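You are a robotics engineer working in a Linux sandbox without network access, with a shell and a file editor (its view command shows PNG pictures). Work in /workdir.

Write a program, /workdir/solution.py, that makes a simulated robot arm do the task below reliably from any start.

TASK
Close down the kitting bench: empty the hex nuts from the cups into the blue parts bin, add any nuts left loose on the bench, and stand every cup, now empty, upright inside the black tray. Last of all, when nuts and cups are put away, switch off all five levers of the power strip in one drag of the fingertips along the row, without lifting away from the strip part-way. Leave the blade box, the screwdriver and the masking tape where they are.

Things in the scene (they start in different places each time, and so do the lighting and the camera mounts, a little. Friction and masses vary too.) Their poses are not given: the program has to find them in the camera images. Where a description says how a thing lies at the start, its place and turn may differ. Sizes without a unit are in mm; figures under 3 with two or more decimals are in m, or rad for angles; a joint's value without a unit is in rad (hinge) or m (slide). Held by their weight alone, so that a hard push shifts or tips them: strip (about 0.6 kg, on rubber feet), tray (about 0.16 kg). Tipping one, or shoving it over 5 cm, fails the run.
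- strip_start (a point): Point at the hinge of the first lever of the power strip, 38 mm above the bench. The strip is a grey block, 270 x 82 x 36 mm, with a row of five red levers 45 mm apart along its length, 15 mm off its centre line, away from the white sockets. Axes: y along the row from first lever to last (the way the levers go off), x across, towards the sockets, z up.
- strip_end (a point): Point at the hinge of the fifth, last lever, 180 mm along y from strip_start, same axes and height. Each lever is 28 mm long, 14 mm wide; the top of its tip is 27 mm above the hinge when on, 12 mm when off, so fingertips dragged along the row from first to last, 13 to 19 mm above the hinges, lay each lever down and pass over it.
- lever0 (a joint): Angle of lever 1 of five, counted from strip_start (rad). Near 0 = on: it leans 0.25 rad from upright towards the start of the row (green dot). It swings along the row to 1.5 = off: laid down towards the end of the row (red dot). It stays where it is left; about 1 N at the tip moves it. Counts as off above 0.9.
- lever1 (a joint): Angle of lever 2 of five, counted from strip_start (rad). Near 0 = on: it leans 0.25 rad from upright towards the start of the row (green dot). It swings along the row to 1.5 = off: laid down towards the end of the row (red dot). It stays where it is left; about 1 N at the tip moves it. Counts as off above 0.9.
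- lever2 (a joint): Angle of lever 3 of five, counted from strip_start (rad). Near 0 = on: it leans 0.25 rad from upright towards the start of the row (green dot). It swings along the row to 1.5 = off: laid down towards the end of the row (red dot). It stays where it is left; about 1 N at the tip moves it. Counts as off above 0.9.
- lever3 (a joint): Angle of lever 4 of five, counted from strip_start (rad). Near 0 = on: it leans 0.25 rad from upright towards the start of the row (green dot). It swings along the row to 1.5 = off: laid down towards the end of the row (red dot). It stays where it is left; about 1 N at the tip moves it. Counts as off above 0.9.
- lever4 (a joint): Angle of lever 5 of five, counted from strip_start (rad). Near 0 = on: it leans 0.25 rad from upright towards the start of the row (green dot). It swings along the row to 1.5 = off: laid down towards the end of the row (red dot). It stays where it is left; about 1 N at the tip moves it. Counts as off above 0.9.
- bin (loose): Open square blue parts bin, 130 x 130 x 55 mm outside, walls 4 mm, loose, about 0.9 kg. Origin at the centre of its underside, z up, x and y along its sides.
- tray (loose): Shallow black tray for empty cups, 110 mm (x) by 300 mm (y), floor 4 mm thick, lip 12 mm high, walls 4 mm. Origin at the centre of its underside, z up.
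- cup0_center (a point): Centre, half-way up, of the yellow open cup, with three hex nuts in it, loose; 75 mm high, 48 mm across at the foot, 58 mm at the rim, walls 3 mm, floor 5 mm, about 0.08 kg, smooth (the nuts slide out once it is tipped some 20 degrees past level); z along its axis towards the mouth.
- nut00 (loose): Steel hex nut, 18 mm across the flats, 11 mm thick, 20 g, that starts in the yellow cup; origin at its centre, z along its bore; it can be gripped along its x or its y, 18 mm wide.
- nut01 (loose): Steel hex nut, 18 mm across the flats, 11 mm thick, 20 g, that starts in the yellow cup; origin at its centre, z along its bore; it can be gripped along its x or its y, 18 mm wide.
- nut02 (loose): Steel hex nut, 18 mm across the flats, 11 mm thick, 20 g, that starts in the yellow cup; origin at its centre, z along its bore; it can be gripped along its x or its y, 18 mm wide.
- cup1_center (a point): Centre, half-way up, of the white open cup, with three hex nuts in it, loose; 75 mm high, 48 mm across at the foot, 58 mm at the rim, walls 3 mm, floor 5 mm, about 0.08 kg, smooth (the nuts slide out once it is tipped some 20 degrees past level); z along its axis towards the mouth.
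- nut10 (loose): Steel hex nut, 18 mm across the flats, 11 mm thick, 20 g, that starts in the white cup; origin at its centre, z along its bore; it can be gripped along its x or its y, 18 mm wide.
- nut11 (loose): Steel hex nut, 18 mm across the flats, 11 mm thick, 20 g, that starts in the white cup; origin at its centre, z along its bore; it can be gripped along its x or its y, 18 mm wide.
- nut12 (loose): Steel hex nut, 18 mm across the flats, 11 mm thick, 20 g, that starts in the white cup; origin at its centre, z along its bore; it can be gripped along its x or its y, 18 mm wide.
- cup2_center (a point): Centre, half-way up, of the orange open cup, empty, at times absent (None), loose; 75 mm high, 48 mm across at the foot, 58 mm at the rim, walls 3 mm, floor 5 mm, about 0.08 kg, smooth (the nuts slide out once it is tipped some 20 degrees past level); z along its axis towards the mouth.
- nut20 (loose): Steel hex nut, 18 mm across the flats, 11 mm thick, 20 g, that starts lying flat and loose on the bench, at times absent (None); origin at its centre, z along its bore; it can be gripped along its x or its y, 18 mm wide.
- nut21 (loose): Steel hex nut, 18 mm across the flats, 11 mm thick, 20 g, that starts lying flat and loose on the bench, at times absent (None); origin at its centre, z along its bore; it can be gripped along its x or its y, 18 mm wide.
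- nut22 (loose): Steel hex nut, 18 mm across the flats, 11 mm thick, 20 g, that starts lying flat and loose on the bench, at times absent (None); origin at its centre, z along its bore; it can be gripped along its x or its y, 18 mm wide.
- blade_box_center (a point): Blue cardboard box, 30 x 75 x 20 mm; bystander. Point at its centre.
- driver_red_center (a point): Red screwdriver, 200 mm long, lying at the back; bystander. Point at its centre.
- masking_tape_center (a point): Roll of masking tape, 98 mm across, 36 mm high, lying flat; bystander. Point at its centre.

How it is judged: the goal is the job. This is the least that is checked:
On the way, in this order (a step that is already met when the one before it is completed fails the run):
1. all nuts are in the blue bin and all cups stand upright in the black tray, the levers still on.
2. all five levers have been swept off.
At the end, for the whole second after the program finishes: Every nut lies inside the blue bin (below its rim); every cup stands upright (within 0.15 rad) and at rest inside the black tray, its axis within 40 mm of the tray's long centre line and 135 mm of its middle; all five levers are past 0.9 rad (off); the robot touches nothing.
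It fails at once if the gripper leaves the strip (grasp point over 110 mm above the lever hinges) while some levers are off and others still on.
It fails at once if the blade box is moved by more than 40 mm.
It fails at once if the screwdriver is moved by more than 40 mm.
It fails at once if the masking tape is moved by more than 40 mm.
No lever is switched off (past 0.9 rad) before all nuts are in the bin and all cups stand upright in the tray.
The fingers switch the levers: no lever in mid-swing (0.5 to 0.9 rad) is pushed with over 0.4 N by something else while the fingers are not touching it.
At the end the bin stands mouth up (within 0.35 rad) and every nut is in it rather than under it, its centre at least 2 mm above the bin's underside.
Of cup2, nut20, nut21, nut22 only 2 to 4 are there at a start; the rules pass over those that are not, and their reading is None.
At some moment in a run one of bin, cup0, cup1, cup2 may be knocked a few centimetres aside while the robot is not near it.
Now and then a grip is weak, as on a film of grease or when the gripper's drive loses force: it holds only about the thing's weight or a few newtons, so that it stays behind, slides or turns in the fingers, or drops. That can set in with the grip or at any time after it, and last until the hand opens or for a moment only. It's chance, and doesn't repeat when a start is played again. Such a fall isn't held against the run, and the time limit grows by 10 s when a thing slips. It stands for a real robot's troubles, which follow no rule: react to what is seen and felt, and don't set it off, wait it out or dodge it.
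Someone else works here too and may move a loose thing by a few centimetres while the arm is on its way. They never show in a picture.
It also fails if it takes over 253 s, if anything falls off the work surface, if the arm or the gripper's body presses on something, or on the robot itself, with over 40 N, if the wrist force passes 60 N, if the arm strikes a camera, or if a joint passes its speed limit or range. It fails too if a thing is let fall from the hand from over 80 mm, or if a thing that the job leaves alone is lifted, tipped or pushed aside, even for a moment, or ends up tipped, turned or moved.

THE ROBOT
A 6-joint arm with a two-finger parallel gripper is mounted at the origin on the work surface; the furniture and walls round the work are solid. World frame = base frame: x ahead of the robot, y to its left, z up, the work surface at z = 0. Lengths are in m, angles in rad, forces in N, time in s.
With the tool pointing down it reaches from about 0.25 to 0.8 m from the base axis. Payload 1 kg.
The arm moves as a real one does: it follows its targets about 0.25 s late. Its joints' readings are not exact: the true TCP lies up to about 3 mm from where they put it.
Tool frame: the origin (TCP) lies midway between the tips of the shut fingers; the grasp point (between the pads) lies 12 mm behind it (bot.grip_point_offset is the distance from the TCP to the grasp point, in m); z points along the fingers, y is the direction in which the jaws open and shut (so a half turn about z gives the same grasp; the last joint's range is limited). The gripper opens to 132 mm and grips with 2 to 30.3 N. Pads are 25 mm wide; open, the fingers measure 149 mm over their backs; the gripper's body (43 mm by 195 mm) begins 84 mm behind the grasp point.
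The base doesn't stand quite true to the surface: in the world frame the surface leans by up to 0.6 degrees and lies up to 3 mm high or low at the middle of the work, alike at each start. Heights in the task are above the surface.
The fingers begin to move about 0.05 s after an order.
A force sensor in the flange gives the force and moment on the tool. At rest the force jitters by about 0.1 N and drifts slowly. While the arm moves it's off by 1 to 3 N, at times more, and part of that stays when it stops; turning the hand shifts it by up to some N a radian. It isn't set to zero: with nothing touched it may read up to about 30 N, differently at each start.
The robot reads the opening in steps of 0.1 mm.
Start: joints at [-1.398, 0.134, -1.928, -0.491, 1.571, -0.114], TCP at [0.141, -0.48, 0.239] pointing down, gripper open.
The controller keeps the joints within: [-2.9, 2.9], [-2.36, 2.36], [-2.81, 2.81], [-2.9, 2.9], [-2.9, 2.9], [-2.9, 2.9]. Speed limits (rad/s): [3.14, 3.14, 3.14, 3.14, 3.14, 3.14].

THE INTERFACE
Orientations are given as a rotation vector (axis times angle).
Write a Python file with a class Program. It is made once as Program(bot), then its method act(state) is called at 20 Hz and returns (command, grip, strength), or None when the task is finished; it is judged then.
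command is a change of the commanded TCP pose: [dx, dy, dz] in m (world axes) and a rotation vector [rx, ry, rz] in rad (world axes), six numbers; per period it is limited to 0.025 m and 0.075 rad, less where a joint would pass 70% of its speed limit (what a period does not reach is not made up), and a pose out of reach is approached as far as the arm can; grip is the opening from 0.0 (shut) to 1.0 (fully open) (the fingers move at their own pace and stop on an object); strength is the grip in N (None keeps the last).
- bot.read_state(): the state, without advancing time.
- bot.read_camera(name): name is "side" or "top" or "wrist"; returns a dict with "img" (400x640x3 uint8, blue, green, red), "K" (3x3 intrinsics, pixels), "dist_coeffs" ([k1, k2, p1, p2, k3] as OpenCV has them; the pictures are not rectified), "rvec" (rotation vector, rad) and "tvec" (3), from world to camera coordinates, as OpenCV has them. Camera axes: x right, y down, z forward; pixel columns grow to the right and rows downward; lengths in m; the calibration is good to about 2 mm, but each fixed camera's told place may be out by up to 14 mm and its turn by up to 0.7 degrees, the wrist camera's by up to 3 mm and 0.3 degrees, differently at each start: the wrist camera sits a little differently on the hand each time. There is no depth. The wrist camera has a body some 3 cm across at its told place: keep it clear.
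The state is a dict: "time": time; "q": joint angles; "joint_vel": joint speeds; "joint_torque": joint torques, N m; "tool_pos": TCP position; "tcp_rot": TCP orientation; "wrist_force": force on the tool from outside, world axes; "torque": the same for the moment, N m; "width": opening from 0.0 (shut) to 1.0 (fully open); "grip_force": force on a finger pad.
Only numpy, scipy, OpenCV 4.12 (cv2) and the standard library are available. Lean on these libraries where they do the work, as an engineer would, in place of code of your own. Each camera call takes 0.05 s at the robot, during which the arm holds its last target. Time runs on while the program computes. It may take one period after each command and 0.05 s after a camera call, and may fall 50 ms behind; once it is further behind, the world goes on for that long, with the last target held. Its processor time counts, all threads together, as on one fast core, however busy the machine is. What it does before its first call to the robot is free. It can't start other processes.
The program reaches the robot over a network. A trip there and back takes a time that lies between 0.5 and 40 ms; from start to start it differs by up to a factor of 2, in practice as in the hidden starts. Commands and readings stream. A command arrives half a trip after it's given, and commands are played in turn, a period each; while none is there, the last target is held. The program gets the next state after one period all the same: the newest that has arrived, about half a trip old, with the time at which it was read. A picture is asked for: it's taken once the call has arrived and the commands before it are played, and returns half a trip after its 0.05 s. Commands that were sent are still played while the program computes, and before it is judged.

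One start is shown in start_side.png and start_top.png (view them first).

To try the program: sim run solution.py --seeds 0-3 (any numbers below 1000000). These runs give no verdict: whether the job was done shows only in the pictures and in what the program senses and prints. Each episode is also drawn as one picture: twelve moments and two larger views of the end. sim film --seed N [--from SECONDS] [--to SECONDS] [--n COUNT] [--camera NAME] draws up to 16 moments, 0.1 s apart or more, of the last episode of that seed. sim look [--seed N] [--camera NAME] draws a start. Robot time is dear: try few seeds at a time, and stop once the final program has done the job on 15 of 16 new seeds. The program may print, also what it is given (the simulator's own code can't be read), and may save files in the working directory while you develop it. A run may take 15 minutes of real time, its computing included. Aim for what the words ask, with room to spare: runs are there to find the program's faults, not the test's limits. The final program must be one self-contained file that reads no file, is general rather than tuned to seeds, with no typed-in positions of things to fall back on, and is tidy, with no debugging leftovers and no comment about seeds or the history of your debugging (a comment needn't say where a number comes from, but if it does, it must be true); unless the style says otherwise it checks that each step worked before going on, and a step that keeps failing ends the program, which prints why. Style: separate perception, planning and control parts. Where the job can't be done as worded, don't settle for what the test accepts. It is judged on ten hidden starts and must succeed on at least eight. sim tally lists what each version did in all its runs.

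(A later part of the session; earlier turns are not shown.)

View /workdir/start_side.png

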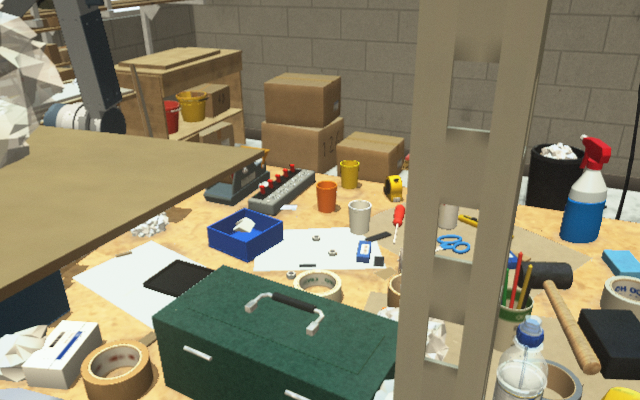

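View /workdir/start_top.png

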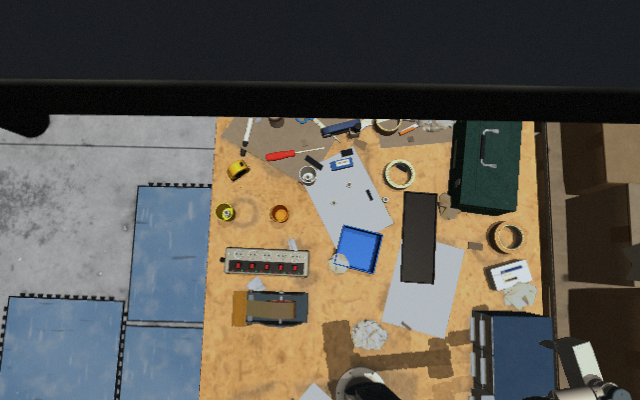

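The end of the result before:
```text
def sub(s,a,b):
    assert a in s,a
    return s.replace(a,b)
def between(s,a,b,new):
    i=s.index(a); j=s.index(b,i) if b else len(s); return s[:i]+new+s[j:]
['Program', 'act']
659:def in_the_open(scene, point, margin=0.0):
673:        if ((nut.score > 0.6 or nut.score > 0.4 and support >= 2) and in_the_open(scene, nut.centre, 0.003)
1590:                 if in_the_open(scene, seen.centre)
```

```bash
cd /workdir && time sim run solution.py --seeds 100-107 > f1.txt 2>&1; cat f1.txt
```

```text
seed 100: ran (127.93 s, 2.7 s of it while the program computed)
  peaks (forces smoothed over 0.04 s; joint_speed as a share of its limit): {'wrist_N': 11.77, 'joint_speed': 0.49}; upsets: ['cup2 knocked at 7.3 s']
  printed:
       7.2 s  seen: cups yellow, white, orange; 2 loose nuts
      19.8 s  white cup is poured out
      29.7 s  white cup stands in the tray
      40.5 s  yellow cup is poured out
      50.4 s  yellow cup stands in the tray
      67.3 s  orange cup stands in the tray
      81.6 s  a loose nut is in the bin
      93.9 s  a loose nut is in the bin
      99.9 s  seen: cups yellow, white, orange; 0 loose nuts
     119.7 s  all five levers are off
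     125.6 s  seen: cups yellow, white, orange; 0 loose nuts
     125.6 s  done
seed 101: ran (116.29 s, 3.27 s of it while the program computed)
  peaks (forces smoothed over 0.04 s; joint_speed as a share of its limit): {'wrist_N': 10.14, 'joint_speed': 0.49}; upsets: ['bin knocked at 27.4 s']
  printed:
       7.0 s  seen: cups yellow, white, orange; 1 loose nuts
      20.4 s  yellow cup is poured out
      30.3 s  yellow cup stands in the tray
      43.2 s  white cup is poured out
      52.9 s  white cup stands in the tray
      68.2 s  orange cup stands in the tray
      82.5 s  a loose nut is in the bin
      88.4 s  seen: cups yellow, white, orange; 0 loose nuts
     108.2 s  all five levers are off
     114.1 s  seen: cups yellow, white, orange; 0 loose nuts
     114.1 s  done
seed 102: ran (125.28 s, 2.87 s of it while the program computed)
  peaks (forces smoothed over 0.04 s; joint_speed as a share of its limit): {'wrist_N': 11.61, 'joint_speed': 0.49}; upsets: ['cup0 knocked at 9.7 s', 'bin was moved 26 mm at 16.3 s']
  printed:
       7.1 s  seen: cups yellow, white; 3 loose nuts
      21.5 s  white cup is poured out
      31.2 s  white cup stands in the tray
      43.6 s  yellow cup is poured out
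      53.4 s  yellow cup stands in the tray
      67.4 s  a loose nut is in the bin
      79.5 s  a loose nut is in the bin
      91.9 s  a loose nut is in the bin
      97.8 s  seen: cups yellow, white; 0 loose nuts
     117.3 s  all five levers are off
     123.2 s  seen: cups yellow, white; 0 loose nuts
     123.2 s  done
seed 103: ran (124.69 s, 3.22 s of it while the program computed)
  peaks (forces smoothed over 0.04 s; joint_speed as a share of its limit): {'wrist_N': 20.14, 'joint_speed': 0.48}; upsets: ['bin was moved 18 mm at 16.3 s', 'cup0 knocked at 21.0 s']
  printed:
       7.0 s  seen: cups yellow, white; 3 loose nuts
      21.1 s  white cup is poured out
      30.8 s  white cup stands in the tray
      43.5 s  yellow cup is poured out
      53.0 s  yellow cup stands in the tray
      67.0 s  a loose nut is in the bin
      78.6 s  a loose nut is in the bin
      90.7 s  a loose nut is in the bin
      96.6 s  seen: cups yellow, white; 0 loose nuts
     116.5 s  all five levers are off
     122.4 s  seen: cups yellow, white; 0 loose nuts
     122.4 s  done
seed 104: ran (114.21 s, 2.84 s of it while the program computed)
  peaks (forces smoothed over 0.04 s; joint_speed as a share of its limit): {'wrist_N': 10.23, 'joint_speed': 0.51}; upsets: ['bin knocked at 26.2 s']
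  printed:
       7.0 s  seen: cups yellow, white, orange; 1 loose nuts
      19.6 s  white cup is poured out
      29.5 s  white cup stands in the tray
      42.0 s  yellow cup is poured out
      51.7 s  yellow cup stands in the tray
      66.4 s  orange cup stands in the tray
      80.0 s  a loose nut is in the bin
      86.0 s  seen: cups yellow, white, orange; 0 loose nuts
     106.2 s  all five levers are off
     112.0 s  seen: cups yellow, white, orange; 0 loose nuts
     112.0 s  done
seed 105: ran (141.03 s, 2.58 s of it while the program computed)
  peaks (forces smoothed over 0.04 s; joint_speed as a share of its limit): {'wrist_N': 11.2, 'joint_speed': 0.42}; upsets: ['bin was moved 29 mm at 15.9 s', 'cup0 knocked at 32.2 s']
  printed:
       7.2 s  seen: cups yellow, white, orange; 3 loose nuts
      21.0 s  yellow cup is poured out
      31.1 s  yellow cup stands in the tray
      42.7 s  white cup is poured out
      52.6 s  white cup stands in the tray
      67.5 s  orange cup stands in the tray
      81.4 s  a loose nut is in the bin
      94.1 s  a loose nut is in the bin
     106.9 s  a loose nut is in the bin
     112.9 s  seen: cups yellow, white, orange; 0 loose nuts
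     132.9 s  all five levers are off
     138.8 s  seen: cups yellow, white, orange; 0 loose nuts
     138.8 s  done
seed 106: ran (138.27 s, 2.52 s of it while the program computed)
  peaks (forces smoothed over 0.04 s; joint_speed as a share of its limit): {'wrist_N': 12.3, 'joint_speed': 0.42}; upsets: ['cup0 knocked at 40.6 s']
  printed:
       7.0 s  seen: cups yellow, white, orange; 3 loose nuts
      19.7 s  yellow cup is poured out
      29.4 s  yellow cup stands in the tray
      42.0 s  white cup is poured out
      51.5 s  white cup stands in the tray
      66.0 s  orange cup stands in the tray
      79.8 s  a loose nut is in the bin
      92.7 s  a loose nut is in the bin
     104.7 s  a loose nut is in the bin
     110.6 s  seen: cups yellow, white, orange; 0 loose nuts
     130.3 s  all five levers are off
     136.1 s  seen: cups yellow, white, orange; 0 loose nuts
     136.1 s  done
seed 107: ran (125.96 s, 2.66 s of it while the program computed)
  peaks (forces smoothed over 0.04 s; joint_speed as a share of its limit): {'wrist_N': 12.8, 'joint_speed': 0.44}; upsets: ['cup0 knocked at 46.2 s']
  printed:
       6.9 s  seen: cups yellow, white, orange; 2 loose nuts
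      19.7 s  yellow cup is poured out
      29.5 s  yellow cup stands in the tray
      41.3 s  white cup is poured out
      51.0 s  white cup stands in the tray
      65.6 s  orange cup stands in the tray
      79.6 s  a loose nut is in the bin
      92.1 s  a loose nut is in the bin
      98.0 s  seen: cups yellow, white, orange; 0 loose nuts
     117.9 s  all five levers are off
     123.8 s  seen: cups yellow, white, orange; 0 loose nuts
     123.8 s  done
seed 100 drawn, picture: /workdir/pics/film_75_100.png
seed 101 drawn, picture: /workdir/pics/film_75_101.png
seed 102 drawn, picture: /workdir/pics/film_75_102.png
seed 103 drawn, picture: /workdir/pics/film_75_103.png
seed 104 drawn, picture: /workdir/pics/film_75_104.png
seed 105 drawn, picture: /workdir/pics/film_75_105.png
seed 106 drawn, picture: /workdir/pics/film_75_106.png
seed 107 drawn, picture: /workdir/pics/film_75_107.png
8 run

real	10m12.130s
user	0m0.045s
sys	0m0.013s
```

View /workdir/pics/film_75_103.png

```bash
cd /workdir && python3 -c "
import cv2;print(cv2.imread('pics/film_75_103.png').shape)"; sim film --help 2>&1 | head -20
```

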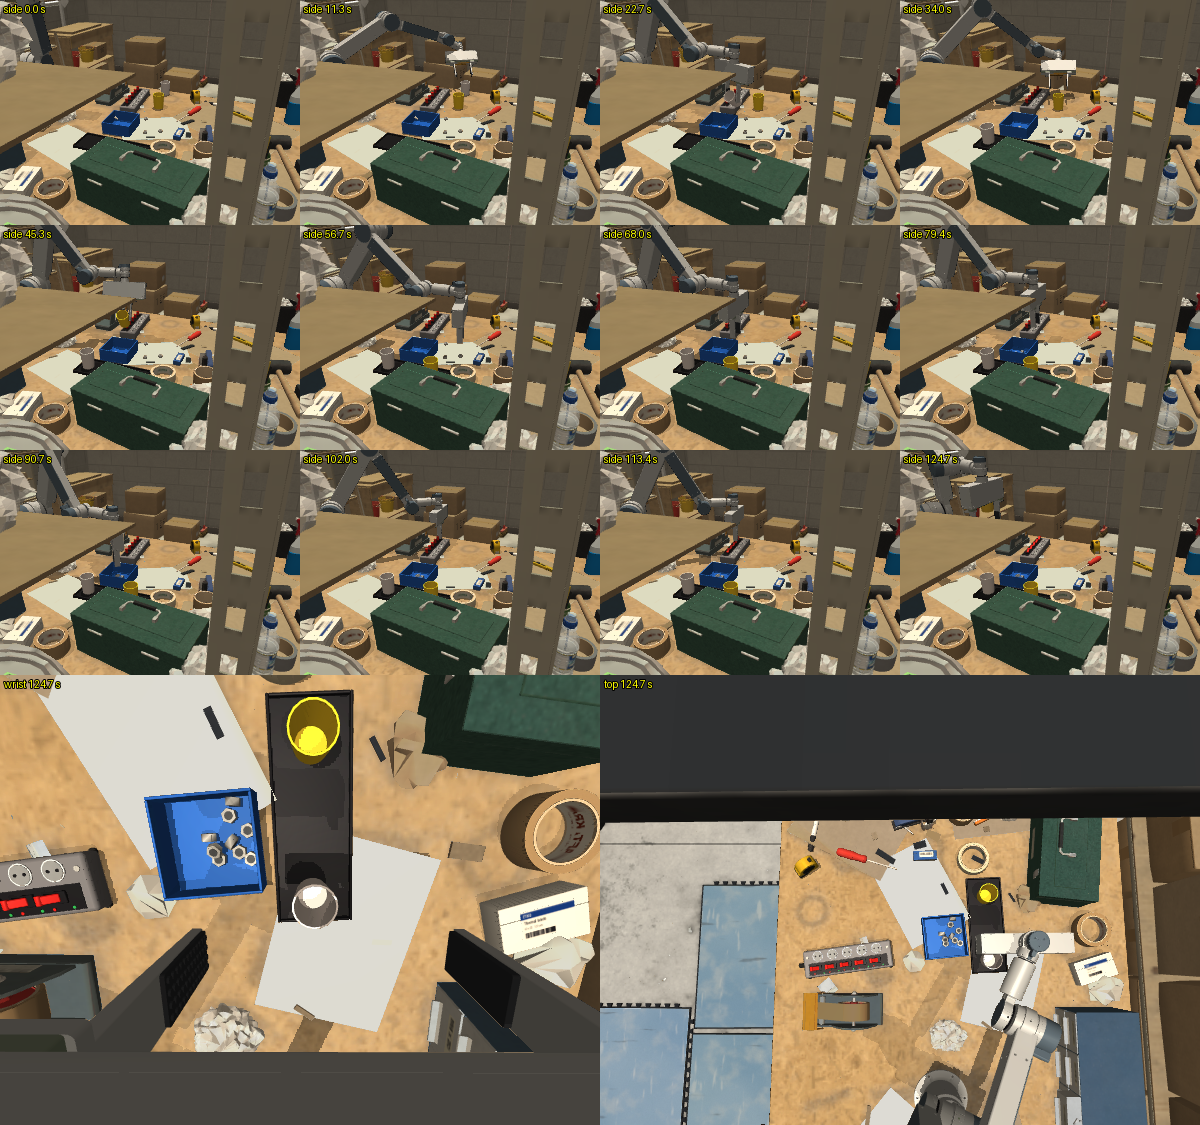

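```text
(1125, 1200, 3)
usage: sim film [-h] [--seed SEED] [--from START] [--to STOP] [--n N]
                [--camera CAMERA]

options:
  -h, --help       show this help message and exit
  --seed SEED
  --from START
  --to STOP
  --n N
  --camera CAMERA
```

```bash
cd /workdir && cat > ends.py <<'EOF'
import cv2,sys,glob,numpy as np
rows=[]
for s in sys.argv[2:]:
    f=sorted(glob.glob(f'pics/film_*_{s}.png'),key=lambda p:int(p.split('_')[1]))[-1]
    im=cv2.imread(f)[675:]
    a=cv2.resize(im[:320,:480],None,fx=1.5,fy=1.5,interpolation=cv2.INTER_CUBIC)
    b=cv2.resize(im[140:380,780:1080],None,fx=2,fy=2,interpolation=cv2.INTER_CUBIC)
    r=np.hstack([a,b]); cv2.putText(r,s,(5,60),0,1,(0,0,255),2); rows.append(r)
cv2.imwrite(sys.argv[1],np.vstack(rows))
EOF
python3 ends.py s0.png 100 101 102 104; python3 ends.py s1.png 105 106 107; sim tally | tail -2
```

View /workdir/s0.png

View /workdir/s1.png

```text
version 17, dev.py: 8 runs, on seeds 33,40-46; peak wrist force 12 N, highest fall 52 mm, largest shift of a thing to be left alone 0 mm
version 18, solution.py as it stands: 8 runs, on seeds 100-107; peak wrist force 20 N, highest fall 48 mm, largest shift of a thing to be left alone 0 mm
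```

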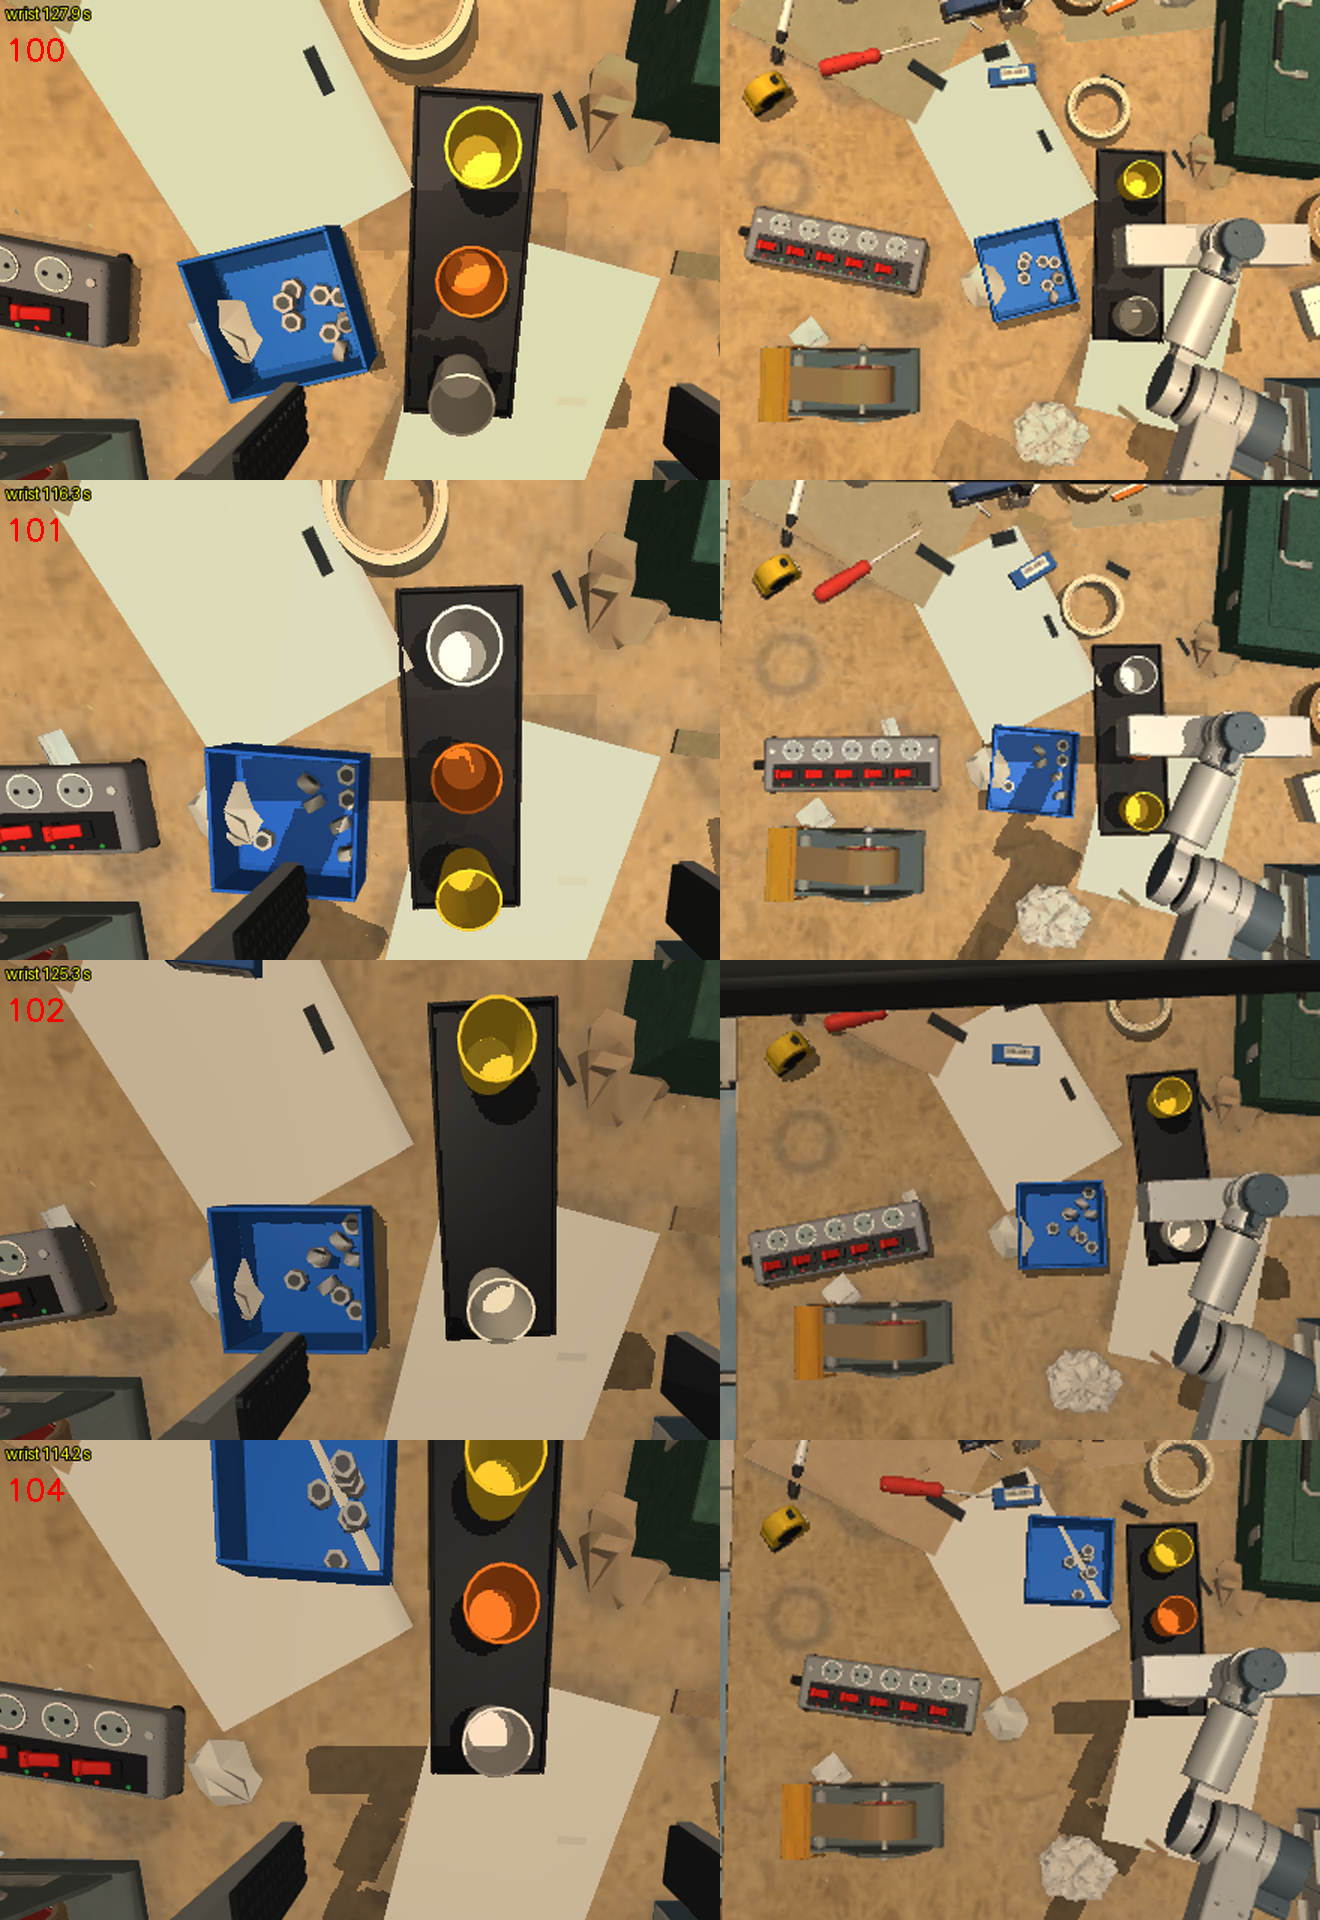

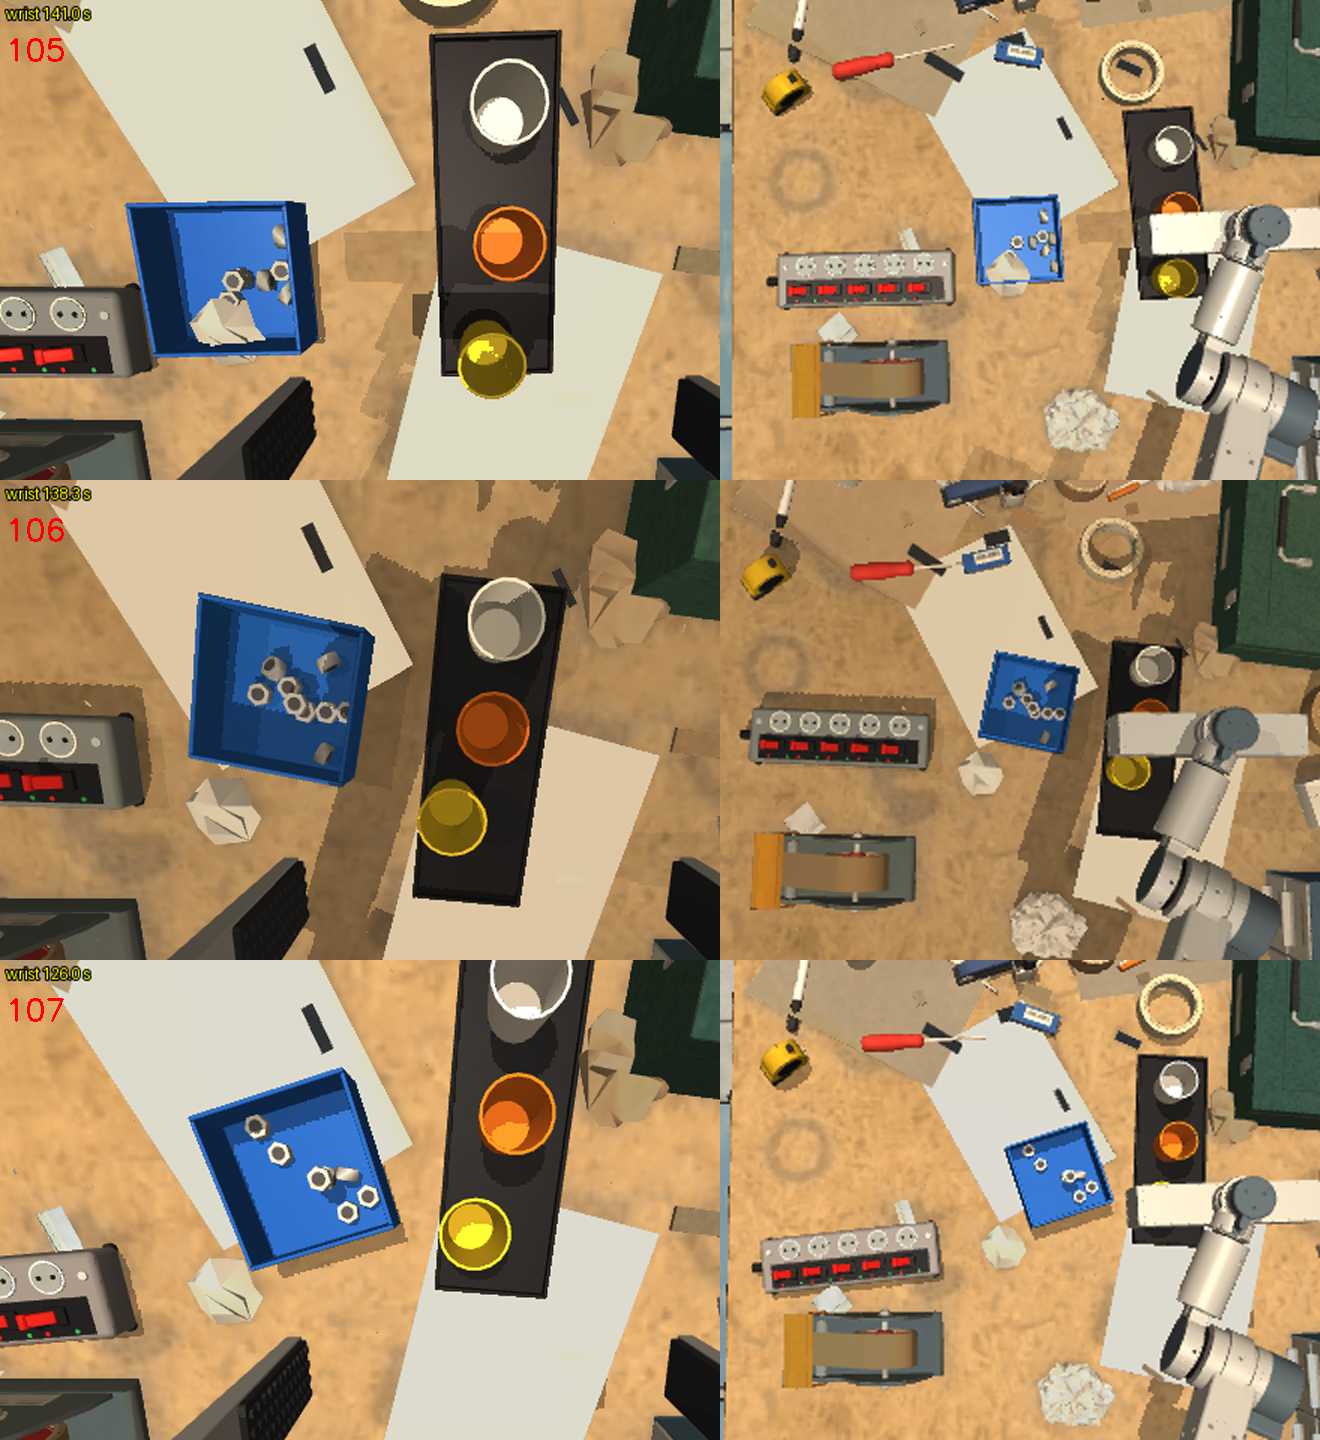

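```bash
cd /workdir && sim film --seed 107 --from 73 --to 98 --n 16 --camera wrist
```

```text
picture: /workdir/pics/part_0_107.png
```

View /workdir/pics/part_0_107.png

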